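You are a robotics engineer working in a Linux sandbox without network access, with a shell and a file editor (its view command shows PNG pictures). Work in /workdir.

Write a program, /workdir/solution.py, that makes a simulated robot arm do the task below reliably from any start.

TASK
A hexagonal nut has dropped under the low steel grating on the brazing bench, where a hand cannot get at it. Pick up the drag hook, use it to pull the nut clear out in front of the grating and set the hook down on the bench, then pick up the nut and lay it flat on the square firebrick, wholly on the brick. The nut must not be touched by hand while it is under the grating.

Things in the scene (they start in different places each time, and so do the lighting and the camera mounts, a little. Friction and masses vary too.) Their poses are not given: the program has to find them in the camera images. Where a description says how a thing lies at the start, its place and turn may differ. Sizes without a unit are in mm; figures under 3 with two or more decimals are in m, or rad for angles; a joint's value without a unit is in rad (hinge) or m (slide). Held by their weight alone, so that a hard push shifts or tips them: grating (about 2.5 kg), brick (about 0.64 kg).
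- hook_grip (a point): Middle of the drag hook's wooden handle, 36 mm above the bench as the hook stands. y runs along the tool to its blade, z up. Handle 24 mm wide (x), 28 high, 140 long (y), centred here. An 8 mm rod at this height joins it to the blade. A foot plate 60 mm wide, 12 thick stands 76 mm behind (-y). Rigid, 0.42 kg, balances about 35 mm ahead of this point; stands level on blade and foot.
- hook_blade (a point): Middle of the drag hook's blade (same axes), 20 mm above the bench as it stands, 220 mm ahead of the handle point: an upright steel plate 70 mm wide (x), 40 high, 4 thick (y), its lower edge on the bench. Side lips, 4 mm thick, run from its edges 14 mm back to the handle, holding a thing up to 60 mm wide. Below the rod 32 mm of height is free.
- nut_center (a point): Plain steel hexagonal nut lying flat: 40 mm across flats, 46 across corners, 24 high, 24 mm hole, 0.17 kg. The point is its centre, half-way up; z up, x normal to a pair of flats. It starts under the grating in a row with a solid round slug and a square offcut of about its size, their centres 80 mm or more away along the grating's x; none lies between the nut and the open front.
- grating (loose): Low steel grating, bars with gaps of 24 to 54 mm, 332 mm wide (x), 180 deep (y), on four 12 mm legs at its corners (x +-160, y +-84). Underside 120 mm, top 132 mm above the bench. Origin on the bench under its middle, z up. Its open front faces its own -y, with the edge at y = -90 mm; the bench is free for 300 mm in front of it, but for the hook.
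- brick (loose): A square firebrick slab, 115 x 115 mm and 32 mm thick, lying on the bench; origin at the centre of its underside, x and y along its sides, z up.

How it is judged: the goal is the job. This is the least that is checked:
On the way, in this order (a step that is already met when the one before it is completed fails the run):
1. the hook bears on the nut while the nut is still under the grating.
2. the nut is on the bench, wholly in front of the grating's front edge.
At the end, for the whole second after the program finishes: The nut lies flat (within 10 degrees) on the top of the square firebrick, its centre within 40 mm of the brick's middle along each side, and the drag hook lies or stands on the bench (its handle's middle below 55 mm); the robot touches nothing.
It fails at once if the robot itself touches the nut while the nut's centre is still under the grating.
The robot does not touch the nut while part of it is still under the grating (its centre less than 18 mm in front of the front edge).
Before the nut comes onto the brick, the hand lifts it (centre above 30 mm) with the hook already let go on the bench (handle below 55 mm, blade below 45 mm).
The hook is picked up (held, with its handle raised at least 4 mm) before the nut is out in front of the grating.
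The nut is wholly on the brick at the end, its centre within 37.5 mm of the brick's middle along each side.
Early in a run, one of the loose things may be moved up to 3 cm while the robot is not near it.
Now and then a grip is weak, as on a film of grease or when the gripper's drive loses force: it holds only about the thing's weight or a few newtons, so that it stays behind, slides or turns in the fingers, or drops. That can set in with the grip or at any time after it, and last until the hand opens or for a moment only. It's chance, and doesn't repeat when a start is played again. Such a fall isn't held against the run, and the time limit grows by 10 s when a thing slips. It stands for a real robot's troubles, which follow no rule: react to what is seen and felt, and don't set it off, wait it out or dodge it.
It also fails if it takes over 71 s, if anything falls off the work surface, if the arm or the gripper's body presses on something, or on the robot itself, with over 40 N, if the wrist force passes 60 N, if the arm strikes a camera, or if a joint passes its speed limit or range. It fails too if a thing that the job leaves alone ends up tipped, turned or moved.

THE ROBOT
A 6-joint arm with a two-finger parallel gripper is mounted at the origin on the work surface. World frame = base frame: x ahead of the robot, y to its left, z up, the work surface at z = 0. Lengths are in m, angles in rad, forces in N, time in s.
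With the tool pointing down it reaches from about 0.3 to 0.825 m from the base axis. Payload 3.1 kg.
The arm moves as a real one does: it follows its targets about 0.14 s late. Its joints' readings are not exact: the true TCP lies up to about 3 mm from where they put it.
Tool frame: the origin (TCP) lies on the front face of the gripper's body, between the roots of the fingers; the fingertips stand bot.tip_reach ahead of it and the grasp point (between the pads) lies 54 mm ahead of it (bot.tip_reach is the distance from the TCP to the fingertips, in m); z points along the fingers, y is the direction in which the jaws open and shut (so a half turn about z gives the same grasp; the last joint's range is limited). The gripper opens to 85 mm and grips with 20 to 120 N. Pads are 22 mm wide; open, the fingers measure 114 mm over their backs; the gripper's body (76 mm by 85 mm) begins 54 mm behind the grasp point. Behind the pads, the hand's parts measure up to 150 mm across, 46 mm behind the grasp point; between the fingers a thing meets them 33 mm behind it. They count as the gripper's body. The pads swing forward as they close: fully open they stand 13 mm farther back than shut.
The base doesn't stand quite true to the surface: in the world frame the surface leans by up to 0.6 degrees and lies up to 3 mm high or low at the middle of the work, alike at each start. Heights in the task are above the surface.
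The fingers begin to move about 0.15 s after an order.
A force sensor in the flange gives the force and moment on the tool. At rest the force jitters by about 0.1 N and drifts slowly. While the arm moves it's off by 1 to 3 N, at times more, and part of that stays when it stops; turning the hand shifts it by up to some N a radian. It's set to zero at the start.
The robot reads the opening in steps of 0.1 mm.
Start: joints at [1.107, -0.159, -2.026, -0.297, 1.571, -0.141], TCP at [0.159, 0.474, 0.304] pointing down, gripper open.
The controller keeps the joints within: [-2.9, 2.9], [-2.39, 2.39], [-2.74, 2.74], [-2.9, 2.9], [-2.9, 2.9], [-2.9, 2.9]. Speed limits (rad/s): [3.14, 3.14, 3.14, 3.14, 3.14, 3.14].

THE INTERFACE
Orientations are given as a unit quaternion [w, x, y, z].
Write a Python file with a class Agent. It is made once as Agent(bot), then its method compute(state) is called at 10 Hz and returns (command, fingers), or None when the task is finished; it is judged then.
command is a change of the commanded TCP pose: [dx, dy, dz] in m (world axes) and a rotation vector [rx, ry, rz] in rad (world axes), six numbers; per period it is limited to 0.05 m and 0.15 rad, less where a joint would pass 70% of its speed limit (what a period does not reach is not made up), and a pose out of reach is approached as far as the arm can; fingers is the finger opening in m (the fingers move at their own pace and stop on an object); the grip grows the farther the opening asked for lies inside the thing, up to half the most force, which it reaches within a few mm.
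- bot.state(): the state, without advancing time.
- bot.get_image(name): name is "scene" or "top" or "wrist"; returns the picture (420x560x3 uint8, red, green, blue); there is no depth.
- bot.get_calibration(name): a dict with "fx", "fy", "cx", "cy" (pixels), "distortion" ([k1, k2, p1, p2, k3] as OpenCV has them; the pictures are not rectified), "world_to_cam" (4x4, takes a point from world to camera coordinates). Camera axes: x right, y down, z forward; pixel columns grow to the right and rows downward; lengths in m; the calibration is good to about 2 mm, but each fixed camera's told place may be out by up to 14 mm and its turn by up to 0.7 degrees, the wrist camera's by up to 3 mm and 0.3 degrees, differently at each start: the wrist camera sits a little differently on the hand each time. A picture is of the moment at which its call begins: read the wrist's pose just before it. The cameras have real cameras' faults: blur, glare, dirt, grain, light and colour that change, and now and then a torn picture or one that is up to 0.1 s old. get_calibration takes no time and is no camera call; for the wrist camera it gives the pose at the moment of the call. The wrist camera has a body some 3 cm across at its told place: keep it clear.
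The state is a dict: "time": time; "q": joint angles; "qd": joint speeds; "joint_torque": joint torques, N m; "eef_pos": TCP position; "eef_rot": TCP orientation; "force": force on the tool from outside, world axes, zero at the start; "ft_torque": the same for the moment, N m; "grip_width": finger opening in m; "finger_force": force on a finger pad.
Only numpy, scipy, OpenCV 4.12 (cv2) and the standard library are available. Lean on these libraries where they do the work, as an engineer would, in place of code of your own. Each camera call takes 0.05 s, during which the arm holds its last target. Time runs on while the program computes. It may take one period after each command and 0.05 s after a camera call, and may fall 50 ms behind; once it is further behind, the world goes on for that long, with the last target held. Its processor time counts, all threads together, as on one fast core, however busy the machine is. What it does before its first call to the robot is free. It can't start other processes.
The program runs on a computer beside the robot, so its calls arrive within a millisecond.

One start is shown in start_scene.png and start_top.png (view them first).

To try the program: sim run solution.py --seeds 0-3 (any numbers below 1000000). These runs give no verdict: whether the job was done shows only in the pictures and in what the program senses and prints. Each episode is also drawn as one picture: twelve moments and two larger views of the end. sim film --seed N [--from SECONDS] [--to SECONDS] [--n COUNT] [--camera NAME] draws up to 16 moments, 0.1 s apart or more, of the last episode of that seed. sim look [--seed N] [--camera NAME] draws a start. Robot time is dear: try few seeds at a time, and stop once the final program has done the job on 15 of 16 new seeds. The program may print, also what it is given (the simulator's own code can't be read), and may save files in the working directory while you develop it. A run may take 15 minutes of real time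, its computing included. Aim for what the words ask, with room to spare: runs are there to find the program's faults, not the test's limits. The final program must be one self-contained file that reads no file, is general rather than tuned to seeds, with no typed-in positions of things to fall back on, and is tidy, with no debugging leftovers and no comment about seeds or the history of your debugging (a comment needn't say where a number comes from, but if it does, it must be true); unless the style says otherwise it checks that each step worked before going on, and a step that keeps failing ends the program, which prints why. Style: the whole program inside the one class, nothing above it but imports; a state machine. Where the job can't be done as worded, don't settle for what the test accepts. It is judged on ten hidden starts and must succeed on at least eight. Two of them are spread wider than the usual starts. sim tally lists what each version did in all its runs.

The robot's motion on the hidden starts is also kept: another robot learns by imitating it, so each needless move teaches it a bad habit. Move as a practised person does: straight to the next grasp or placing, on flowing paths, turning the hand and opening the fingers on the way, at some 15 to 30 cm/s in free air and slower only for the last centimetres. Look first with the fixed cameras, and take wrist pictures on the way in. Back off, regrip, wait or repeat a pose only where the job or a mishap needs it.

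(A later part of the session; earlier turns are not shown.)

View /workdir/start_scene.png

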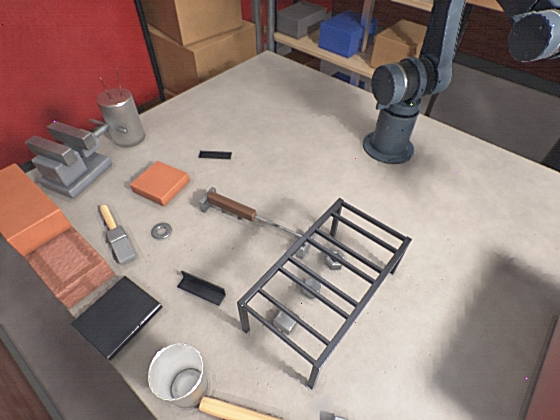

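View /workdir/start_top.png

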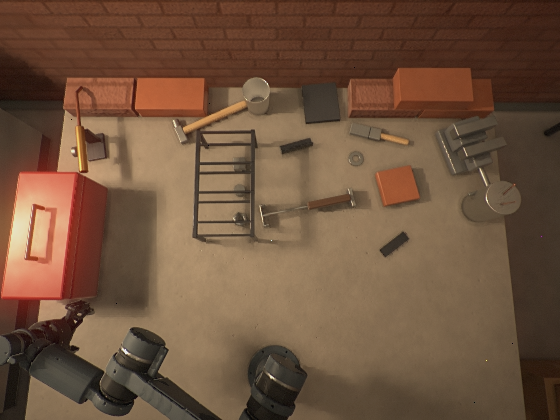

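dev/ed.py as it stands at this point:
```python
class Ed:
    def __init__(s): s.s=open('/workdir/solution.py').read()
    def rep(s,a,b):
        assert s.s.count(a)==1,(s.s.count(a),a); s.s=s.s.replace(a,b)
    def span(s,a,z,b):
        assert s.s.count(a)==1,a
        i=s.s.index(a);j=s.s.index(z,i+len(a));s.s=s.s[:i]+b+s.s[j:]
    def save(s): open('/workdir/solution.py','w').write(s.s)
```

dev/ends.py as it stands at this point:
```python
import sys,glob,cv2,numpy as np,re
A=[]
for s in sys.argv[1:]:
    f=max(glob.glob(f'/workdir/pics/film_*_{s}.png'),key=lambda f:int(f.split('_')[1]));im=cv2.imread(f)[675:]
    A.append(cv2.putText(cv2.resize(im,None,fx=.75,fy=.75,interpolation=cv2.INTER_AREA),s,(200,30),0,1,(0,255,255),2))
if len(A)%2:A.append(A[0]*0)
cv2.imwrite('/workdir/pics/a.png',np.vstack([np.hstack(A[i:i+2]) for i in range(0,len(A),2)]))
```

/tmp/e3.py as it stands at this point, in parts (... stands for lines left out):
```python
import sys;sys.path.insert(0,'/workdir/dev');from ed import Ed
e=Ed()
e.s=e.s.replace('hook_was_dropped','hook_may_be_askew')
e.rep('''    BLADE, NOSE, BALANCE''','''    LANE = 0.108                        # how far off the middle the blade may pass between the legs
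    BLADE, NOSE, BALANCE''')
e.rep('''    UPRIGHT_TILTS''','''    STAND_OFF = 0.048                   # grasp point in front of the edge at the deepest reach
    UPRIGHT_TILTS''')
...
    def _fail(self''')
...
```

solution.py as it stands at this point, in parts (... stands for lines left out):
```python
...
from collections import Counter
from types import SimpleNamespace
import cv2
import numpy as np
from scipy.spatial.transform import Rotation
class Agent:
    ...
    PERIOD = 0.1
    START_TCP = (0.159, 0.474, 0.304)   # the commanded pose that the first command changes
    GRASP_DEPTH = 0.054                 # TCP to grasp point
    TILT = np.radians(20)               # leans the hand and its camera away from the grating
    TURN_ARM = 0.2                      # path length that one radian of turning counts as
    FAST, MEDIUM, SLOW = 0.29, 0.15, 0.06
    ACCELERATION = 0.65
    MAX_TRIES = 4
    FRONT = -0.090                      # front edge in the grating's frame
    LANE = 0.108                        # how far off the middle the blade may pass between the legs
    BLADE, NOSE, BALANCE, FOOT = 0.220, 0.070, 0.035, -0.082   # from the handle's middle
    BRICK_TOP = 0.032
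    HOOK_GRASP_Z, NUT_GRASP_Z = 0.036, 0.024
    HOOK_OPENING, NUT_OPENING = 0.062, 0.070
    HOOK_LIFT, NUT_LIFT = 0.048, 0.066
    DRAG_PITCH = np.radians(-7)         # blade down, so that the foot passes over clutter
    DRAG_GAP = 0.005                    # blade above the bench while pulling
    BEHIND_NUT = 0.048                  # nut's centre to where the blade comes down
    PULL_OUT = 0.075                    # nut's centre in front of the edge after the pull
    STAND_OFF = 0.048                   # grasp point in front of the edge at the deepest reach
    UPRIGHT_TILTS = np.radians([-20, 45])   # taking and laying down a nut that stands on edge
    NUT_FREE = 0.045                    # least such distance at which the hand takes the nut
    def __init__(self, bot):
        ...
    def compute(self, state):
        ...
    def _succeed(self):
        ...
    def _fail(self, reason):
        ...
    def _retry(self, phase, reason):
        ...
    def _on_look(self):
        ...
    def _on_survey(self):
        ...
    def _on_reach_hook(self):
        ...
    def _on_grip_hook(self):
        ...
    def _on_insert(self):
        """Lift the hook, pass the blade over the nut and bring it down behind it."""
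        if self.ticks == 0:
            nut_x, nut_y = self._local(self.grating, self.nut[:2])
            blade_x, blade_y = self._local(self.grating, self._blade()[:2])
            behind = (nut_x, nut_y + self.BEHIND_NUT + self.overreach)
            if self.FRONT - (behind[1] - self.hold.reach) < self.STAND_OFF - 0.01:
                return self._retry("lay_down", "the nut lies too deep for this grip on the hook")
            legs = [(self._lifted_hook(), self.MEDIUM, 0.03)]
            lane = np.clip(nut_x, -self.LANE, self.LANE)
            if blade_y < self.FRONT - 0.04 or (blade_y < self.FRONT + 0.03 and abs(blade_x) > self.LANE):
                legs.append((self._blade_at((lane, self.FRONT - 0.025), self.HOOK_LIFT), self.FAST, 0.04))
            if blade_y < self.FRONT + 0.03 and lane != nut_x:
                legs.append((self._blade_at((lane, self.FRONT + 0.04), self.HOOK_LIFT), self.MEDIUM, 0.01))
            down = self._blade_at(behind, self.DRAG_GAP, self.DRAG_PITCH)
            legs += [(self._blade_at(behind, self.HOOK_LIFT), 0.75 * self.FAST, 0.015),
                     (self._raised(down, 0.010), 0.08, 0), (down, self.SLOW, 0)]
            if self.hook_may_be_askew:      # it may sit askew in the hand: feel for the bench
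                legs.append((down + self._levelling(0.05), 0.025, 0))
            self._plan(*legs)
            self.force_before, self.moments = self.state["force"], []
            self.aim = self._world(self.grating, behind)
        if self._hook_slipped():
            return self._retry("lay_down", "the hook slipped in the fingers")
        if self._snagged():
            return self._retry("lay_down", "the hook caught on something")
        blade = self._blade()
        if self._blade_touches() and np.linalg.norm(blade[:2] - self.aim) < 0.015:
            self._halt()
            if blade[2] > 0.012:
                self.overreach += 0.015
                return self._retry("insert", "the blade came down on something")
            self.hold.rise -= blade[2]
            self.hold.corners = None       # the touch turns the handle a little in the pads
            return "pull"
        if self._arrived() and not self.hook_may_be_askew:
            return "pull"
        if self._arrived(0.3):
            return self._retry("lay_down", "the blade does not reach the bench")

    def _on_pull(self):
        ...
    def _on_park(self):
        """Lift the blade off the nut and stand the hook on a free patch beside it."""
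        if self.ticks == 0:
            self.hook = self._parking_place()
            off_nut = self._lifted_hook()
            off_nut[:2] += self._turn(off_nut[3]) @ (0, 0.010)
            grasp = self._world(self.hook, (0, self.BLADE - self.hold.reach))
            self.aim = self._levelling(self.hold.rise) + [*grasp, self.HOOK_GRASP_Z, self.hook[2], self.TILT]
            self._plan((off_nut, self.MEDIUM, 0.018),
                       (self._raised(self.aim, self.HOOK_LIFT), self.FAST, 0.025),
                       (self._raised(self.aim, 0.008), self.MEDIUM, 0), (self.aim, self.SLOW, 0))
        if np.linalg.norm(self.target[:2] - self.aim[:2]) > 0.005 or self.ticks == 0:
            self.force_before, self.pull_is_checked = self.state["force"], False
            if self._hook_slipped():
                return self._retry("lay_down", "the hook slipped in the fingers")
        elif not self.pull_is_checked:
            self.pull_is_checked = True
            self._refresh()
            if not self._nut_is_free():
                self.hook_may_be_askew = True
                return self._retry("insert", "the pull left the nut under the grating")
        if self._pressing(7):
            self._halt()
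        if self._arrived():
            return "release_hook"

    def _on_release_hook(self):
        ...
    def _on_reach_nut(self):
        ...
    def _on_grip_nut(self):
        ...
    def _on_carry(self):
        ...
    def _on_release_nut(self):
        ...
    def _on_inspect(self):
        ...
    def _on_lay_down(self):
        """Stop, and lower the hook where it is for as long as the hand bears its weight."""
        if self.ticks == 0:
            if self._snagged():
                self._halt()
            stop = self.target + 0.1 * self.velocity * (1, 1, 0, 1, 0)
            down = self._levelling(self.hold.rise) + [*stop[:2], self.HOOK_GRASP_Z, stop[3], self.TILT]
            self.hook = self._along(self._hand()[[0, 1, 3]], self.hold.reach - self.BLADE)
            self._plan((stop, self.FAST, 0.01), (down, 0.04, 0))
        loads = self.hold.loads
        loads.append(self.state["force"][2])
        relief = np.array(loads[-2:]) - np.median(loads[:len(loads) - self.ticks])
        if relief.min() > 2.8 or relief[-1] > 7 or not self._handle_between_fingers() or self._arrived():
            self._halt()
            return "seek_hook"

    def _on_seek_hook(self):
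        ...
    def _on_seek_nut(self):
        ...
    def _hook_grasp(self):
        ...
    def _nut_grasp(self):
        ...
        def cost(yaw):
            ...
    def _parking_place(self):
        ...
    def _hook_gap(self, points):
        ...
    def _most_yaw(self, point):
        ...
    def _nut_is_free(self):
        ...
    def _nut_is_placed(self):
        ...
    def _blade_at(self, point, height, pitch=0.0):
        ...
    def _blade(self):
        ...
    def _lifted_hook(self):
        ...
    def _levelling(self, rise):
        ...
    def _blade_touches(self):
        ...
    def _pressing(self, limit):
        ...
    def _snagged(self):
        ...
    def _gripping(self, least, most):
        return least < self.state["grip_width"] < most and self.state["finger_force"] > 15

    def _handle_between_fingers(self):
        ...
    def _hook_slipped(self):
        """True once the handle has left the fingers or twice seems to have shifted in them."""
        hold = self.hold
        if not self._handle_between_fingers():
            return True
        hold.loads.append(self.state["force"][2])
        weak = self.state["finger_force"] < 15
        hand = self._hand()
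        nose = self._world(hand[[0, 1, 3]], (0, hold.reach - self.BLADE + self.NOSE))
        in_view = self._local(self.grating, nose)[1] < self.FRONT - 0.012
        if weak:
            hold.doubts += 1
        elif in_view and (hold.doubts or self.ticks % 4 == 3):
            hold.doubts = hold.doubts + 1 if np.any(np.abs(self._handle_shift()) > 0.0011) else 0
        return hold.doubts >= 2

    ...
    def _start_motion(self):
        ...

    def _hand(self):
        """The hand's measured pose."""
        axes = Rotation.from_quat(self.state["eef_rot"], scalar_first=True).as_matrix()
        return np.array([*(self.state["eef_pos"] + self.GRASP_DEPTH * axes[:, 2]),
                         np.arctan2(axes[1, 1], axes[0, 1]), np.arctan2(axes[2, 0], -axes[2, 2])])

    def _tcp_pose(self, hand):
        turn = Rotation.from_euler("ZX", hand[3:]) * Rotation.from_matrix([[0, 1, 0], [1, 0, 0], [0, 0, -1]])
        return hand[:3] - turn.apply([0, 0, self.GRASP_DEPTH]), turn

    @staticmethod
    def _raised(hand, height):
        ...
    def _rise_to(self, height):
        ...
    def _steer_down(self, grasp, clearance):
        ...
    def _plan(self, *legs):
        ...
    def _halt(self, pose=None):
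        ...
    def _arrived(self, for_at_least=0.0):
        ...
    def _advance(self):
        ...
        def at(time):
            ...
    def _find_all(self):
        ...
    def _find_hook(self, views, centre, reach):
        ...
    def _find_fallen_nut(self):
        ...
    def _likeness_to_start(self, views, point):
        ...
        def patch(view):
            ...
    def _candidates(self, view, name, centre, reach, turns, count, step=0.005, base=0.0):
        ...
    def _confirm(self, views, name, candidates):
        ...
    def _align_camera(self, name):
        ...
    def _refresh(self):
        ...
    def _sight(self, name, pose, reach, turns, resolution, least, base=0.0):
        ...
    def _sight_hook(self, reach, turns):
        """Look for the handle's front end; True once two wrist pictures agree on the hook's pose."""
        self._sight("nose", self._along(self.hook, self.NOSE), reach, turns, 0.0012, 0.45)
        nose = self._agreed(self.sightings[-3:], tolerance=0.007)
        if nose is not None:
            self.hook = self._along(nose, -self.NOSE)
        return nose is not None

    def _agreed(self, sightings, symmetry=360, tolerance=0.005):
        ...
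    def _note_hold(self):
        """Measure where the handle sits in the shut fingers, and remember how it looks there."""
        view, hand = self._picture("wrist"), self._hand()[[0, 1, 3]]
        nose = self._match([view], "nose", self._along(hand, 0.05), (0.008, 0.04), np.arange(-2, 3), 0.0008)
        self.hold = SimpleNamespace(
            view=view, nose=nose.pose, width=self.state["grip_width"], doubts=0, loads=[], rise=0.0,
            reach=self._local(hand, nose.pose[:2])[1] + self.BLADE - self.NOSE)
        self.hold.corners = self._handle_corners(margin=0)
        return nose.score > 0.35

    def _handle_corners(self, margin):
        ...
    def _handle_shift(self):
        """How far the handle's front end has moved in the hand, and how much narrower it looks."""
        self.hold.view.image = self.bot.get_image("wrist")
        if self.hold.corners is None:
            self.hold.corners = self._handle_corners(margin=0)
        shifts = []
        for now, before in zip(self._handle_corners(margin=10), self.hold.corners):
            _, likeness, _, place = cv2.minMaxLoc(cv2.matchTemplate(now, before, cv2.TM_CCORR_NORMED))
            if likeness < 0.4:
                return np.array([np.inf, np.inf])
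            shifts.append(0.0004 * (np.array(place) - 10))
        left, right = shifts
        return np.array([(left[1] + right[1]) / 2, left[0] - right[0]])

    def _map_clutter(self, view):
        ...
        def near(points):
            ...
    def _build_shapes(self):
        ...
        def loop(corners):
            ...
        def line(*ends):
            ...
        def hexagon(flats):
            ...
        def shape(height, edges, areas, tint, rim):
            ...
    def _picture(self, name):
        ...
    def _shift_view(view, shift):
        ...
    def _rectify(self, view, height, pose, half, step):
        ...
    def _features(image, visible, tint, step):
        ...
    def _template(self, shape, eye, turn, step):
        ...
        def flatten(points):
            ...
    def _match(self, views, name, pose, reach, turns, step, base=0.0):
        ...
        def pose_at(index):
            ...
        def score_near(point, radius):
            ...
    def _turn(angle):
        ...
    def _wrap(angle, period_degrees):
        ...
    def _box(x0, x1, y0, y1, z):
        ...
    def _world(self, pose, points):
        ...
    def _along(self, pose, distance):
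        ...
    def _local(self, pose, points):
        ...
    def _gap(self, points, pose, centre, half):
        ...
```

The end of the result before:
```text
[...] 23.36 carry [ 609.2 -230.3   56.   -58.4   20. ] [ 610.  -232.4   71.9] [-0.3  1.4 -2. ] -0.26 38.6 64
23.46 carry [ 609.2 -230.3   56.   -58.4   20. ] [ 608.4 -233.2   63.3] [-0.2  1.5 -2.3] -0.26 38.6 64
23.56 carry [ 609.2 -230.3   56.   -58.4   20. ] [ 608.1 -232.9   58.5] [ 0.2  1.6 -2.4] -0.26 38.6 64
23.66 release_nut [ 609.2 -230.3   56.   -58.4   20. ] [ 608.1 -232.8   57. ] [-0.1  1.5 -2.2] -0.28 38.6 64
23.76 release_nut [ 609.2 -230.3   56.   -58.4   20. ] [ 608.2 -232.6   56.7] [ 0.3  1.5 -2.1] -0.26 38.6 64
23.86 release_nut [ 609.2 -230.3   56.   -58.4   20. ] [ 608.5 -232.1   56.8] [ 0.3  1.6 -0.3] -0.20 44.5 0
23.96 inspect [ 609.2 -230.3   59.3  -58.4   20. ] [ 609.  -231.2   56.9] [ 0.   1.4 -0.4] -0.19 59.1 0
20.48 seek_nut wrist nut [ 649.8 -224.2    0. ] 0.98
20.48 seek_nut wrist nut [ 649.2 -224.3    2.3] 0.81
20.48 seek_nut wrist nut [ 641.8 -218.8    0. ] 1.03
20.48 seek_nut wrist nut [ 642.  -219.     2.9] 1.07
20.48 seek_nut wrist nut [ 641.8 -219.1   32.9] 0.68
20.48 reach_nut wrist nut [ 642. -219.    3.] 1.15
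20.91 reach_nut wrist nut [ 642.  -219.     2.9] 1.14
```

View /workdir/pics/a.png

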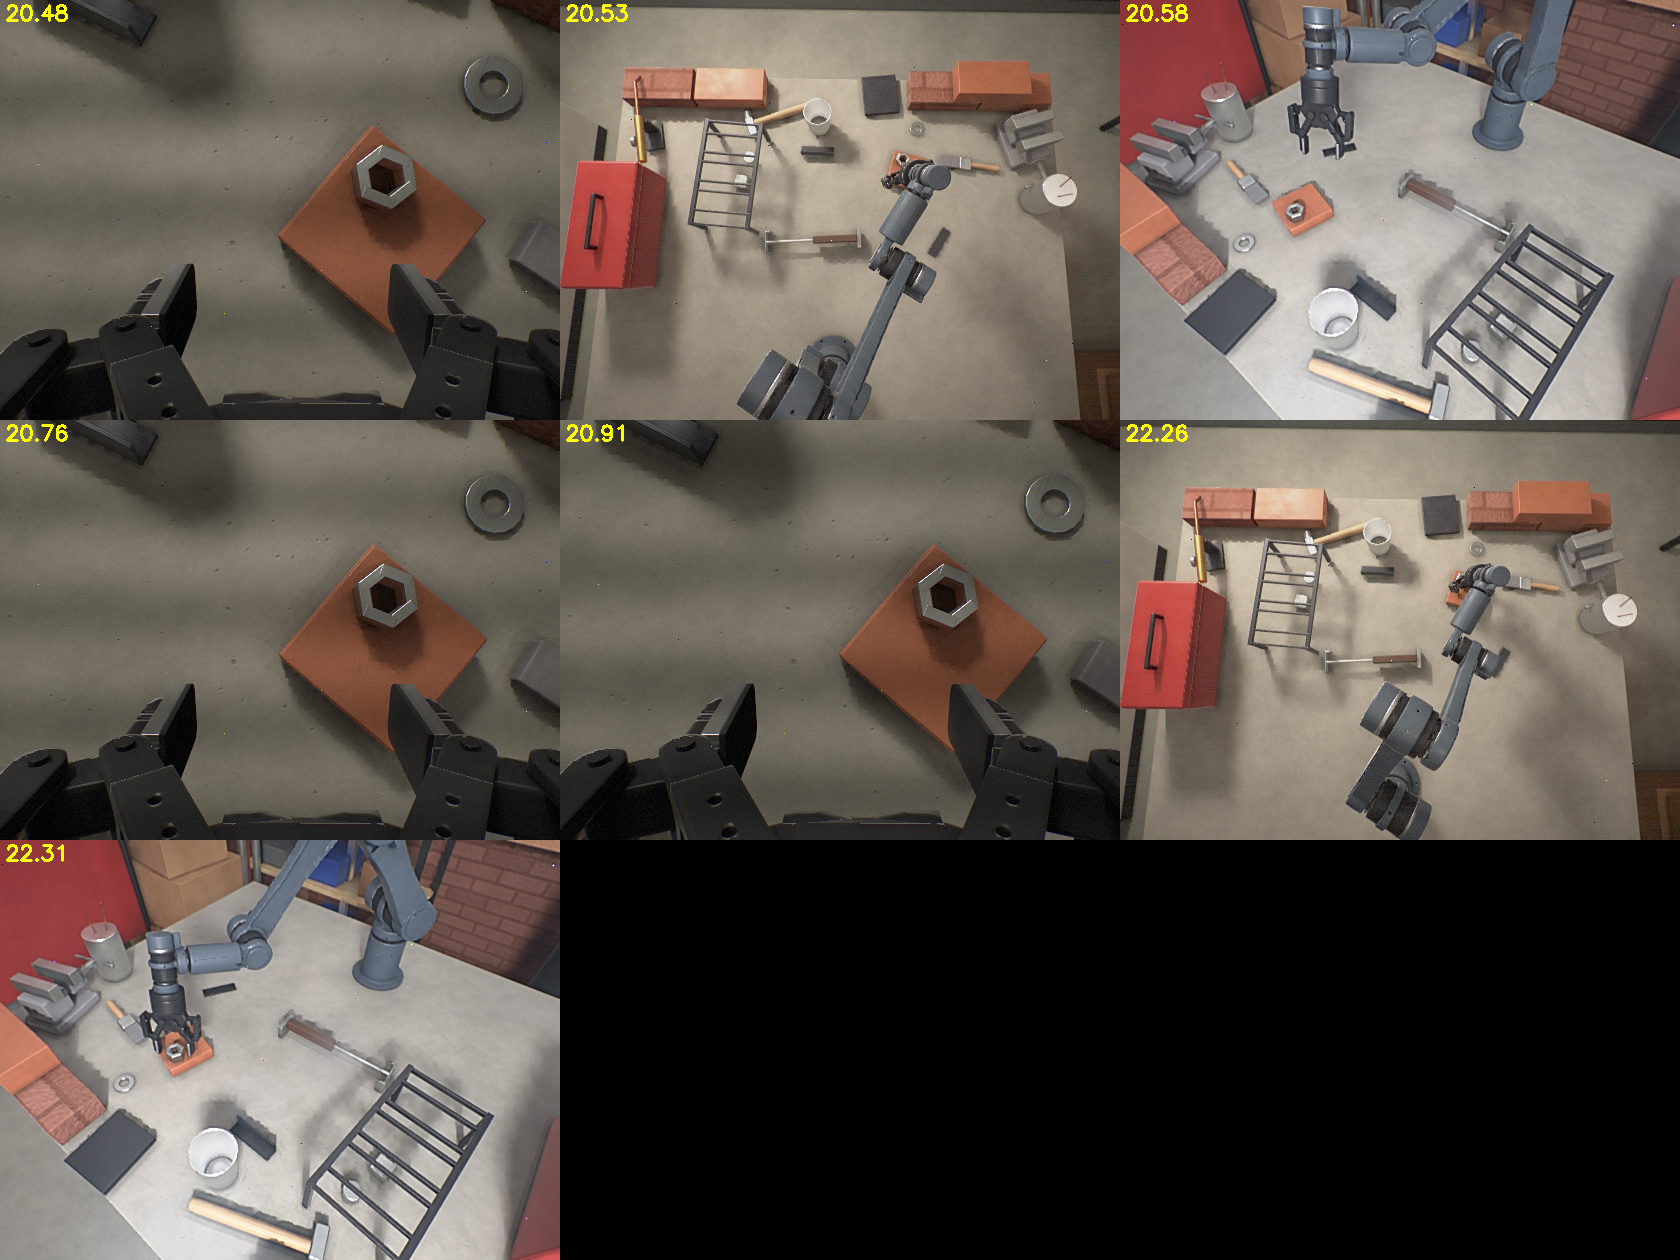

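```bash
cd /workdir; cat > /tmp/e4.py <<'E'
import sys;sys.path.insert(0,'/workdir/dev');from ed import Ed
e=Ed()
e.rep('''        return least < self.state["grip_width"] < most and self.state["finger_force"] > 15''','''        return least < self.state["grip_width"] < most and self.state["finger_force"] > 45''')
e.rep("(hold.doubts or self.ticks % 4 == 3)","(hold.doubts or self.ticks % 4 == 1)")
e.rep('''        """Measure where the handle sits in the shut fingers, and remember how it looks there."""''','''        """Measure where the handle sits in the shut fingers."""''')
e.rep('''            view=view, nose=nose.pose, width=self.state["grip_width"], doubts=0, loads=[], rise=0.0,
''','''            view=view, nose=nose.pose, corners=None, width=self.state["grip_width"], doubts=0, loads=[], rise=0.0,
''')
e.rep('''        self.hold.corners = self._handle_corners(margin=0)
        return nose''','''        return nose''')
e.rep('''        """How far the handle's front end has moved in the hand, and how much narrower it looks."""''','''        """How far the handle's front end has moved since it was first seen, and how much narrower it looks."""''')
e.rep('''            self.hook = self._along(self._hand()[[0, 1, 3]], self.hold.reach - self.BLADE)
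''','''            self.hook = self._along(self._hand()[[0, 1, 3]], self.hold.reach - self.BLADE)
            self.force_before = np.array([0, 0, np.median(self.hold.loads)])
''')
e.span('''        loads = self.hold.loads''','''            self._halt()
            return "seek_hook"''','''        self.hold.loads.append(self.state["force"][2])
        relieved = min(self.hold.loads[-2:]) > self.force_before[2] + 2.8
        if relieved or self._pressing(7) or not self._handle_between_fingers() or self._arrived():
''')
e.rep('''        if not self._handle_between_fingers():
            return True
        hold.loads.append(self.state["force"][2])
''','''        hold.loads.append(self.state["force"][2])
        if not self._handle_between_fingers():
            return True
''')
e.save()
E
python3 /tmp/e4.py; sed -n 1,470p solution.py; awk 'length>115' solution.py | wc -l; python3 -m pyflakes solution.py
```

```text
"""Drag a nut out from under a grating with a hook, then lay it on a firebrick."""
from collections import Counter
from types import SimpleNamespace

import cv2
import numpy as np
from scipy.spatial.transform import Rotation


class Agent:
    """State machine: each state is a method `_on_<name>` that is called once a period.

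    look > survey > reach_hook > grip_hook > insert > pull > park > release_hook >
    reach_nut > grip_nut > carry > release_nut > inspect > done

    After a mishap, lay_down, seek_hook and seek_nut lead back into this chain.

    A thing's pose is (x, y, yaw). The hand's pose is (x, y, z, yaw, tilt) of the grasp
    point: at zero yaw the jaws shut along world x, and tilt swings the fingers toward +y.
    """

    PERIOD = 0.1
    START_TCP = (0.159, 0.474, 0.304)   # the commanded pose that the first command changes
    GRASP_DEPTH = 0.054                 # TCP to grasp point
    TILT = np.radians(20)               # leans the hand and its camera away from the grating
    TURN_ARM = 0.2                      # path length that one radian of turning counts as
    FAST, MEDIUM, SLOW = 0.29, 0.15, 0.06
    ACCELERATION = 0.65
    MAX_TRIES = 4

    FRONT = -0.090                      # front edge in the grating's frame
    LANE = 0.108                        # how far off the middle the blade may pass between the legs
    BLADE, NOSE, BALANCE, FOOT = 0.220, 0.070, 0.035, -0.082   # from the handle's middle
    BRICK_TOP = 0.032

    HOOK_GRASP_Z, NUT_GRASP_Z = 0.036, 0.024
    HOOK_OPENING, NUT_OPENING = 0.062, 0.070
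    HOOK_LIFT, NUT_LIFT = 0.048, 0.066
    DRAG_PITCH = np.radians(-7)         # blade down, so that the foot passes over clutter
    DRAG_GAP = 0.005                    # blade above the bench while pulling
    BEHIND_NUT = 0.048                  # nut's centre to where the blade comes down
    PULL_OUT = 0.075                    # nut's centre in front of the edge after the pull
    STAND_OFF = 0.048                   # grasp point in front of the edge at the deepest reach
    UPRIGHT_TILTS = np.radians([-20, 45])   # taking and laying down a nut that stands on edge
    NUT_FREE = 0.045                    # least such distance at which the hand takes the nut

    def __init__(self, bot):
        cv2.setNumThreads(1)
        self.bot = bot
        self.shapes = self._build_shapes()
        self.phase, self.ticks, self.tries = "look", 0, Counter()
        self.state = None
        self.fingers = 0.085
        self.target = self.commanded = self.path = None
        self.velocity, self.clock = np.zeros(5), 0.0
        self.camera_shift = {"top": np.zeros(2), "scene": np.zeros(2)}
        self.grating = self.hook = self.nut = self.brick = None
        self.first_views = self.clutter = None
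        self.sightings, self.grating_sightings, self.moments = [], [], []
        self.aim = self.force_before = self.hold = None
        self.nut_base = 0.0             # height of what the nut lies on
        self.nut_is_upright = False
        self.overreach = 0.0            # added to BEHIND_NUT after the blade has landed on the nut
        self.hook_may_be_askew = self.nut_is_hooked = self.pull_is_checked = False

    def compute(self, state):
        self.state = state
        if self.target is None:
            self._start_motion()
        while self.phase not in ("done", "failed"):
            following = getattr(self, "_on_" + self.phase)()
            if following is None:
                self.ticks += 1
                return self._advance(), self.fingers
            self.phase, self.ticks, self.sightings = following, 0, []
        return None

    def _succeed(self):
        offset = 1000 * np.abs(self._local(self.brick, self.nut[:2])).max()
        print(f"Done at {self.state['time']:.1f} s: the nut lies flat, {offset:.0f} mm from the brick's middle.")
        return "done"

    def _fail(self, reason):
        print(f"Giving up at {self.state['time']:.1f} s: {reason}.")
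        return "failed"

    def _retry(self, phase, reason):
        """Go to `phase` to mend a mishap, unless that mishap keeps coming back."""
        self.tries[reason] += 1
        if self.tries[reason] >= self.MAX_TRIES:
            return self._fail(f"{reason}, {self.MAX_TRIES} times")
        print(f"{self.state['time']:.1f} s: {reason}; trying again.")
        return phase

    # ------------------------------------------------------------------ states: the hook

    def _on_look(self):
        """Find everything with the fixed cameras."""
        if self.ticks == 0 and self._find_all():
            return "survey"
        if self.ticks > 0:
            return self._retry("look", "the fixed cameras do not show all the things")

    def _on_survey(self):
        """Head for the hook in an arc over the grating and measure the nut on the way."""
        if self.ticks == 0:
            above = self._raised(self._hook_grasp(), 0.11)
            inward = self.nut[:2] * (1 - 0.04 / np.linalg.norm(self.nut[:2]))
            over = [*inward, 0.22, (self.target[3] + 2 * above[3]) / 3, 0.7 * self.TILT]
            self._plan((over, self.FAST, 0.15), (above, self.FAST, 0))
            self.grating_sightings = []
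        best_view = self._along([*self.nut[:2], self.grating[2]], -0.04)[:2]
        if np.linalg.norm(self._hand()[:2] - best_view) < 0.12 and not self._arrived():
            view = self._picture("wrist")
            grating = self._match([view], "grating", self.grating, 0.05, np.arange(-6, 7, 3), 0.003)
            if grating.score > 0.12:
                self.grating_sightings.append(grating)
            row = self._along(self.grating, self._local(self.grating, self.nut[:2])[1])
            nut = self._match([view], "nut", row, (0.15, 0.055), np.arange(-5, 60, 10), 0.0014)
            if nut.score > 0.35:
                self.sightings.append(nut)
        elif self.grating_sightings or self._arrived():
            grating, nut = self._agreed(self.grating_sightings), self._agreed(self.sightings, 60)
            if grating is not None:
                self.nut[:2] = self._world(grating, self._local(self.grating, self.nut[:2]))
                self.grating = grating
            if nut is not None:
                self.nut = nut
            self._align_camera("scene")
            return "reach_hook"

    def _on_reach_hook(self):
        """Come down on the handle, steered by the wrist camera."""
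        if self.ticks == 0:
            self.fingers, self.aim = self.HOOK_OPENING, None
            self._plan((self._raised(self._hook_grasp(), 0.05), self.FAST, 0))
        hand = self._hand()
        near = np.linalg.norm(hand[:2] - self._hook_grasp()[:2]) < 0.11
        if near and (self.aim is None or hand[2] > 0.115):
            if self._sight_hook(0.05, np.arange(-10, 11, 2.5)):
                self._steer_down(self._hook_grasp(), 0.045)
        if self.aim is None:
            if self._arrived(0.4):
                return self._retry("seek_hook", "the hook is not where it was expected")
        elif self._pressing(10):
            return self._retry("seek_hook", "the fingers met something on the way to the hook")
        elif self._arrived():
            return "grip_hook"

    def _on_grip_hook(self):
        """Shut on the handle; meanwhile see whether anything has been moved."""
        if self.ticks == 0:
            self.fingers = 0.0
        blade = self._along(self.hook, self.BLADE)[:2]
        if self.ticks == 1 and not self.nut_is_hooked and self._local(self.grating, blade)[1] < self.FRONT:
            self._refresh()
        if self.ticks < 2 or not (self._gripping(0.018, 0.030) or self.ticks > 8):
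            return None
        if not (self._gripping(0.018, 0.030) and self._note_hold()):
            return self._retry("seek_hook", "the grip on the hook failed")
        if self.nut_is_hooked:
            return "pull"
        return "park" if self._nut_is_free() else "insert"

    def _on_insert(self):
        """Lift the hook, pass the blade over the nut and bring it down behind it."""
        if self.ticks == 0:
            nut_x, nut_y = self._local(self.grating, self.nut[:2])
            blade_x, blade_y = self._local(self.grating, self._blade()[:2])
            behind = (nut_x, nut_y + self.BEHIND_NUT + self.overreach)
            if self.FRONT - (behind[1] - self.hold.reach) < self.STAND_OFF - 0.01:
                return self._retry("lay_down", "the nut lies too deep for this grip on the hook")
            legs = [(self._lifted_hook(), self.MEDIUM, 0.03)]
            lane = np.clip(nut_x, -self.LANE, self.LANE)
            if blade_y < self.FRONT - 0.04 or (blade_y < self.FRONT + 0.03 and abs(blade_x) > self.LANE):
                legs.append((self._blade_at((lane, self.FRONT - 0.025), self.HOOK_LIFT), self.FAST, 0.04))
            if blade_y < self.FRONT + 0.03 and lane != nut_x:
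                legs.append((self._blade_at((lane, self.FRONT + 0.04), self.HOOK_LIFT), self.MEDIUM, 0.01))
            down = self._blade_at(behind, self.DRAG_GAP, self.DRAG_PITCH)
            legs += [(self._blade_at(behind, self.HOOK_LIFT), 0.75 * self.FAST, 0.015),
                     (self._raised(down, 0.010), 0.08, 0), (down, self.SLOW, 0)]
            if self.hook_may_be_askew:      # it may sit askew in the hand: feel for the bench
                legs.append((down + self._levelling(0.05), 0.025, 0))
            self._plan(*legs)
            self.force_before, self.moments = self.state["force"], []
            self.aim = self._world(self.grating, behind)
        if self._hook_slipped():
            return self._retry("lay_down", "the hook slipped in the fingers")
        if self._snagged():
            return self._retry("lay_down", "the hook caught on something")
        blade = self._blade()
        if self._blade_touches() and np.linalg.norm(blade[:2] - self.aim) < 0.015:
            self._halt()
            if blade[2] > 0.012:
                self.overreach += 0.015
                return self._retry("insert", "the blade came down on something")
            self.hold.rise -= blade[2]
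            self.hold.corners = None       # the touch turns the handle a little in the pads
            return "pull"
        if self._arrived() and not self.hook_may_be_askew:
            return "pull"
        if self._arrived(0.3):
            return self._retry("lay_down", "the blade does not reach the bench")

    def _on_pull(self):
        """Draw the nut straight out through the open front, gently until the blade has met it."""
        if self.ticks == 0:
            self.nut_is_hooked, self.force_before = True, self.state["force"]
            nut_x, nut_y = self._local(self.grating, self.nut[:2])
            blade_y = self._local(self.grating, self._blade()[:2])[1]
            end = min(self.FRONT - self.PULL_OUT + 0.023, blade_y)
            lane = np.clip(nut_x, -self.LANE, self.LANE)
            stops = ((nut_x, blade_y - 0.008, 0.08), (nut_x, nut_y + 0.018, 0.08),
                     (lane, self.FRONT + 0.03, self.MEDIUM))
            stops = [stop for stop in stops if end < stop[1] < blade_y - 0.005] + [(lane, end, self.MEDIUM)]
            legs = [(self._blade_at((x, y), self.DRAG_GAP, self.DRAG_PITCH), speed, 0.005)
                    for x, y, speed in sorted(stops, key=lambda stop: -stop[1])]
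            if self.hook_may_be_askew:
                legs.insert(0, (self._raised(self.target, 0.008), self.SLOW, 0.004))
            self._plan(*legs)
            self.aim = self._world(self.grating, (lane, end - 0.023))
        if self._hook_slipped():
            return self._retry("lay_down", "the hook slipped in the fingers")
        if self._snagged():
            return self._retry("lay_down", "the hook caught on something")
        if self._arrived(0.1):
            self.nut[:2], self.nut_is_hooked = self.aim, False
            return "park"

    def _on_park(self):
        """Lift the blade off the nut and stand the hook on a free patch beside it."""
        if self.ticks == 0:
            self.hook = self._parking_place()
            off_nut = self._lifted_hook()
            off_nut[:2] += self._turn(off_nut[3]) @ (0, 0.010)
            grasp = self._world(self.hook, (0, self.BLADE - self.hold.reach))
            self.aim = self._levelling(self.hold.rise) + [*grasp, self.HOOK_GRASP_Z, self.hook[2], self.TILT]
            self._plan((off_nut, self.MEDIUM, 0.018),
                       (self._raised(self.aim, self.HOOK_LIFT), self.FAST, 0.025),
                       (self._raised(self.aim, 0.008), self.MEDIUM, 0), (self.aim, self.SLOW, 0))
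        if np.linalg.norm(self.target[:2] - self.aim[:2]) > 0.005 or self.ticks == 0:
            self.force_before, self.pull_is_checked = self.state["force"], False
            if self._hook_slipped():
                return self._retry("lay_down", "the hook slipped in the fingers")
        elif not self.pull_is_checked:
            self.pull_is_checked = True
            self._refresh()
            if not self._nut_is_free():
                self.hook_may_be_askew = True
                return self._retry("insert", "the pull left the nut under the grating")
        if self._pressing(7):
            self._halt()
        if self._arrived():
            return "release_hook"

    def _on_release_hook(self):
        self.fingers = self.NUT_OPENING
        if self.state["grip_width"] > 0.030:
            return "reach_nut"
        if self.ticks > 15:
            return self._fail("the fingers do not open")

    # ------------------------------------------------------------------- states: the nut

    def _on_reach_nut(self):
        """Rise, cross to the nut and come down on a pair of its flats."""
        if self.ticks == 0:
            self.fingers, self.aim = self.NUT_OPENING, None
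            if self.nut_is_upright:
                self._steer_down(self._nut_grasp(), 0.07)
            else:
                above = self._raised(self._nut_grasp(), 0.07)
                self._plan(*self._rise_to(0.095), (above, self.FAST, 0))
        hand = self._hand()
        if hand[2] > 0.07 and self.aim is None:
            self._sight("nut", self.nut, 0.045, np.arange(-30, 30, 7.5), 0.001, 0.55, self.nut_base)
            nut = self._agreed(self.sightings[-3:], 60)
            if nut is not None:
                self.nut = nut
                if not self._nut_is_free():
                    return self._retry("seek_hook", "the pull left the nut under the grating")
                self._steer_down(self._nut_grasp(), 0.055)
        if self.aim is None:
            if self._arrived(0.4):
                return self._retry("seek_nut", "the nut is not where it was expected")
        elif self._pressing(10):
            return self._retry("seek_nut", "the fingers met something on the way to the nut")
        elif self._arrived():
            return "grip_nut"

    def _on_grip_nut(self):
        """Shut on the nut; meanwhile see whether the brick has been moved."""
        if self.ticks == 0:
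            self.fingers = 0.0
        if self.ticks == 1:
            seen = [self._match([self._picture(name)], "brick", self.brick, 0.055, np.arange(-20, 21, 5), 0.003)
                    for name in ("top", "scene")]
            poses = [brick.pose for brick in seen if brick.score > 0.6]
            if poses:
                self.brick = np.mean(poses, axis=0)
        if self.ticks > 1 and self._gripping(0.035, 0.048):
            return "carry"
        if self.ticks > 8:
            return self._retry("seek_nut", "the grip on the nut failed")

    def _on_carry(self):
        """Carry the nut to the middle of the brick and lower it until it rests there."""
        if self.ticks == 0:
            # The hand turns with the arm's swing, which keeps the last joint off its limit.
            bearing = np.arctan2(self.brick[1], self.brick[0])
            yaw = self.target[3] + 0.7 * (bearing - np.arctan2(self.target[1], self.target[0]))
            yaw, tilt = min(yaw, self._most_yaw(self.brick[:2])), self.TILT
            if self.nut_is_upright:
                yaw, tilt = np.clip(yaw, bearing - 1.0, bearing - 0.3), self.UPRIGHT_TILTS[1]
            self.aim = np.array([*self.brick[:2], self.NUT_GRASP_Z + self.BRICK_TOP, yaw, tilt])
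            self._plan(*self._rise_to(self.NUT_GRASP_Z + self.NUT_LIFT),
                       (self._raised(self.aim, self.NUT_LIFT - self.BRICK_TOP), self.FAST, 0.04),
                       (self._raised(self.aim, 0.010), self.MEDIUM, 0), (self.aim, self.SLOW, 0))
        hand = self._hand()
        if self.state["grip_width"] < 0.033:
            return self._retry("seek_nut", "the nut slipped out of the fingers")
        if self._gripping(0.035, 0.048):
            self.nut[:2] = hand[:2]
        if np.linalg.norm(hand[:2] - self.aim[:2]) > 0.02 or self.ticks == 0:
            self.force_before = self.state["force"]
        elif self._pressing(5):
            self._halt()
        if self._arrived(0.1):
            return "release_nut"

    def _on_release_nut(self):
        self.fingers = self.NUT_OPENING
        if self.state["grip_width"] > 0.054:
            return "inspect"
        if self.ticks > 15:
            return self._fail("the fingers do not open")

    def _on_inspect(self):
        """Withdraw upward and see that the nut lies flat, well within the brick."""
        if self.ticks == 0:
            self._plan(([*self._raised(self.target, 0.06)[:4], self.TILT], self.FAST, 0))
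        if self._arrived():
            view = self._picture("wrist")
            brick = self._match([view], "brick", self.brick, 0.03, np.arange(-4, 5, 2), 0.002)
            nut = self._match([view], "nut", self.brick, 0.05, np.arange(0, 60, 7.5), 0.001, self.BRICK_TOP)
            if brick.score > 0.45:
                self.brick = brick.pose
            if nut.score > 0.65:
                self.nut = nut.pose
                if self._nut_is_placed():
                    return self._succeed()
        if self._arrived(0.3):
            return self._retry("seek_nut", "the nut does not lie flat in the middle of the brick")

    # ------------------------------------------------------------------- states: mishaps

    def _on_lay_down(self):
        """Stop, and lower the hook where it is for as long as the hand bears its weight."""
        if self.ticks == 0:
            if self._snagged():
                self._halt()
            stop = self.target + 0.1 * self.velocity * (1, 1, 0, 1, 0)
            down = self._levelling(self.hold.rise) + [*stop[:2], self.HOOK_GRASP_Z, stop[3], self.TILT]
            self.hook = self._along(self._hand()[[0, 1, 3]], self.hold.reach - self.BLADE)
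            self.force_before = np.array([0, 0, np.median(self.hold.loads)])
            self._plan((stop, self.FAST, 0.01), (down, 0.04, 0))
        self.hold.loads.append(self.state["force"][2])
        relieved = min(self.hold.loads[-2:]) > self.force_before[2] + 2.8
        if relieved or self._pressing(7) or not self._handle_between_fingers() or self._arrived():
            self._halt()
            return "seek_hook"

    def _on_seek_hook(self):
        """Let go, rise and find the hook again."""
        if self.ticks == 0:
            self.fingers, self.aim, self.hook_may_be_askew = self.HOOK_OPENING, None, True
        if self.aim is None:
            if self.state["grip_width"] > 0.035 or self.ticks > 8:
                self.aim = self._raised(self._hook_grasp(), 0.075)
                self._plan(*self._rise_to(self.aim[2]), (self.aim, self.FAST, 0))
        elif self._arrived():
            if self._sight_hook(0.08, np.arange(-28, 29, 4)):
                out_of_the_way = self._hook_gap([self.nut[:2]]) > 0.045
                return "reach_nut" if self._nut_is_free() and out_of_the_way else "reach_hook"
            if self._arrived(0.4):
                hook = self._find_hook([self._picture("scene"), self._picture("top")], self.hook[:2], 0.2)
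                self.hook = hook.pose
                return self._retry("seek_hook", "the wrist camera does not show the hook")

    def _on_seek_nut(self):
        """Let go and look down from higher up: where the nut was last, then along its way."""
        misses = self.tries["the nut is nowhere to be seen"]
        if self.ticks == 0:
            self.fingers = self.NUT_OPENING
            pulled = self._along(self.grating, self.FRONT - self.PULL_OUT)[:2]
            spot = (self.nut[:2], self.brick[:2], (self.brick[:2] + pulled) / 2, pulled)[misses]
            yaw = min(self.target[3], self._most_yaw(spot) - 0.1)
            self.aim = np.array([*self._along([*spot, yaw], -0.04)[:2], 0.20, yaw, self.TILT])
            self._plan(*self._rise_to(0.11), (self.aim, self.FAST, 0))
        if not self._arrived(0.2):
            return None
        if self._find_fallen_nut():
            if self.nut_base > 0 and not self.nut_is_upright and self._nut_is_placed():
                return self._succeed()
        else:
            self._refresh()
            if self._nut_is_free():
                return self._retry("seek_nut", "the nut is nowhere to be seen")
        if self._nut_is_free():
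            return "reach_nut"
        return self._retry("seek_hook", "the nut is too near the grating for the hand")

    # ---------------------------------------------------------------- grasps and places

    def _hook_grasp(self):
        """At the balance point, or farther back if the nut lies deep under the grating."""
        nut_y, handle_y = self._local(self.grating, [self.nut[:2], self.hook[:2]])[:, 1]
        deepest = max(handle_y, nut_y + self.BEHIND_NUT + self.overreach - self.BLADE)
        along = np.clip(self.FRONT - self.STAND_OFF - deepest, -0.005, self.BALANCE)
        point = self._world(self.hook, (0, along))
        yaw = min(self._wrap(self.hook[2], 360), self._most_yaw(point))
        return np.array([*point, self.HOOK_GRASP_Z, yaw, self.TILT])

    def _nut_grasp(self):
        """Across the pair of flats that needs little turning and leaves the fingers room."""
        def cost(yaw):
            outline = [(x, y) for x in (-0.05, -0.035, 0.035, 0.05) for y in (-0.012, 0.015)]
            fingers = self._world([*self.nut[:2], yaw], outline)
            gaps = [self._hook_gap(fingers)]
            if self.nut_base == 0:
                gaps.append(self._gap(fingers, self.brick, (0, 0), (0.0575, 0.0575)))
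            return abs(yaw - (self.grating[2] - 0.15)) + 200 * max(0, 0.006 - min(gaps))

        if self.nut_is_upright:      # across its corners, with the hand leaning along its axis
            most = self._most_yaw(self.nut[:2]) - 0.2
            yaw = most - (most - self.nut[2]) % np.pi
            return np.array([*self.nut[:2], self.nut_base + self.NUT_GRASP_Z, yaw, self.UPRIGHT_TILTS[0]])
        nearest = self.grating[2] + self._wrap(self.nut[2] - self.grating[2], 60)
        yaws = [yaw for yaw in nearest + np.radians([-120, -60, 0, 60])
                if yaw < self._most_yaw(self.nut[:2])]
        yaw = min(yaws, key=lambda yaw: cost(yaw) + 0.5 * abs(yaw - self.path.poses[-1, 3]))
        return np.array([*self.nut[:2], self.nut_base + self.NUT_GRASP_Z, yaw, self.TILT])

    def _parking_place(self):
        """The nearest pose for the hook that is free of clutter and leaves room at the nut."""
        outline = [(x, y) for y, half in ((-0.085, 0.03), (-0.06, 0.03), (-0.02, 0.015), (0.02, 0.04),
                                          (0.05, 0.04), (0.09, 0.005), (0.13, 0.005), (0.17, 0.005),
                                          (0.21, 0.035)) for x in (-half, 0, half)]
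        nut_x, nut_y = self._local(self.grating, self.nut[:2])
        blade_y = min(nut_y + 0.04, self.FRONT - 0.025)
        options = []
        for side in (-0.14, -0.12, -0.10, 0.10, 0.12, 0.14):
            for turn in np.radians(np.arange(-24, 25, 8)):
                yaw = self.grating[2] + turn
                blade = self._world(self.grating, (nut_x + side, blade_y))
                pose = self._along([*blade, yaw], -self.BLADE)
                points = self._world(pose, outline)
                grasp = self._world(pose, (0, self.BALANCE))
                cost = (np.linalg.norm(grasp - self.target[:2]) + 0.25 * abs(turn)
                        + 0.2 * np.linalg.norm(grasp)
                        + 0.1 * np.sum(self.clutter(points))
                        + 20 * max(0, 0.04 - self._gap(points, self.brick, (0, 0), (0.0575, 0.0575)))
                        + 20 * max(0, 0.06 - np.linalg.norm(points - self.nut[:2], axis=1).min())
                        + 5 * max(0, yaw - self._most_yaw(grasp))
                        + 2 * max(0, abs(np.linalg.norm(grasp) - 0.53) - 0.17))
                options.append((cost, pose))
        return min(options, key=lambda option: option[0])[1]

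    def _hook_gap(self, points):
        """Least distance of points from the hook's handle, foot, rod and blade."""
0
```

```bash
cd /workdir; cat > /tmp/e5.py <<'E'
import sys;sys.path.insert(0,'/workdir/dev');from ed import Ed
e=Ed()
e.rep('''"""Drag a nut out from under a grating with a hook, then lay it on a firebrick."""
from''','from')
e.rep('''    """State machine: each state is a method `_on_<name>` that is called once a period.
''','''    """Drags a nut out from under a grating with a hook, then lays it on a firebrick.

    Each state is a method `_on_<name>`, called once a period, that returns the next state
    or None to stay:
''')
e.span('''    STAND_OFF = 0.048''','''    def __init__''','''    NUT_FREE = 0.045                    # least such distance at which the hand takes the nut
    STAND_OFF = 0.048                   # grasp point in front of the edge at the deepest reach
    UPRIGHT_TILTS = np.radians([-20, 45])   # taking and laying down a nut that stands on edge

''')
e.rep("      # it may sit askew in the hand: feel for the bench","      # the blade's height is unsure: feel for the bench")
e.span('''        return np.array([*(self.state["eef_pos"]''','''    def _tcp_pose''','''        yaw = np.arctan2(axes[1, 1], axes[0, 1])
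        if self.target is not None:
            yaw = self.target[3] + self._wrap(yaw - self.target[3], 360)
        grasp_point = self.state["eef_pos"] + self.GRASP_DEPTH * axes[:, 2]
        return np.array([*grasp_point, yaw, np.arctan2(axes[2, 0], -axes[2, 2])])

''')
e.rep('''(self._raised(self.aim, 0.008), self.MEDIUM, 0), (self.aim, self.SLOW, 0))''','''(self._raised(self.aim, 0.008), self.MEDIUM, 0), (self.aim, self.SLOW, 0))''')
e.save()
E
python3 /tmp/e5.py; sim run solution.py --seeds 100-107 | grep -v drawn; python3 dev/ends.py $(seq 100 107); sim film --seed 100 --n 2 --camera scene
```

View /workdir/pics/a.png

```text
seed 100: ran (17.45 s, 0.35 s of it while the program computed)
  peaks (forces smoothed over 0.04 s; joint_speed as a share of its limit): {'wrist_N': 5.39, 'joint_speed': 0.4}
  printed:
    Done at 16.1 s: the nut lies flat, 3 mm from the brick's middle.
seed 101: ran (20.53 s, 0.38 s of it while the program computed)
  peaks (forces smoothed over 0.04 s; joint_speed as a share of its limit): {'wrist_N': 5.57, 'joint_speed': 0.47}
  printed:
    Done at 19.2 s: the nut lies flat, 6 mm from the brick's middle.
seed 102: ran (18.17 s, 0.37 s of it while the program computed)
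  peaks (forces smoothed over 0.04 s; joint_speed as a share of its limit): {'wrist_N': 5.77, 'joint_speed': 0.4}
  printed:
    Done at 16.8 s: the nut lies flat, 12 mm from the brick's middle.
seed 103: ran (17.42 s, 0.37 s of it while the program computed)
  peaks (forces smoothed over 0.04 s; joint_speed as a share of its limit): {'wrist_N': 5.33, 'joint_speed': 0.35}
  printed:
    Done at 16.1 s: the nut lies flat, 6 mm from the brick's middle.
seed 104: ran (18.72 s, 0.38 s of it while the program computed)
  peaks (forces smoothed over 0.04 s; joint_speed as a share of its limit): {'wrist_N': 5.74, 'joint_speed': 0.38}
  printed:
    Done at 17.4 s: the nut lies flat, 3 mm from the brick's middle.
seed 105: ran (20.1 s, 0.35 s of it while the program computed)
  peaks (forces smoothed over 0.04 s; joint_speed as a share of its limit): {'wrist_N': 5.6, 'joint_speed': 0.53}
  printed:
    Done at 18.8 s: the nut lies flat, 5 mm from the brick's middle.
seed 106: ran (24.39 s, 0.44 s of it while the program computed)
  peaks (forces smoothed over 0.04 s; joint_speed as a share of its limit): {'wrist_N': 14.36, 'joint_speed': 0.5}
  printed:
    6.2 s: the hook slipped in the fingers; trying again.
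    Done at 23.0 s: the nut lies flat, 3 mm from the brick's middle.
seed 107: ran (19.01 s, 0.46 s of it while the program computed)
  peaks (forces smoothed over 0.04 s; joint_speed as a share of its limit): {'wrist_N': 7.33, 'joint_speed': 0.44}
  printed:
    Done at 17.7 s: the nut lies flat, 12 mm from the brick's middle.
8 run
picture: /workdir/pics/part_0_100.png
```

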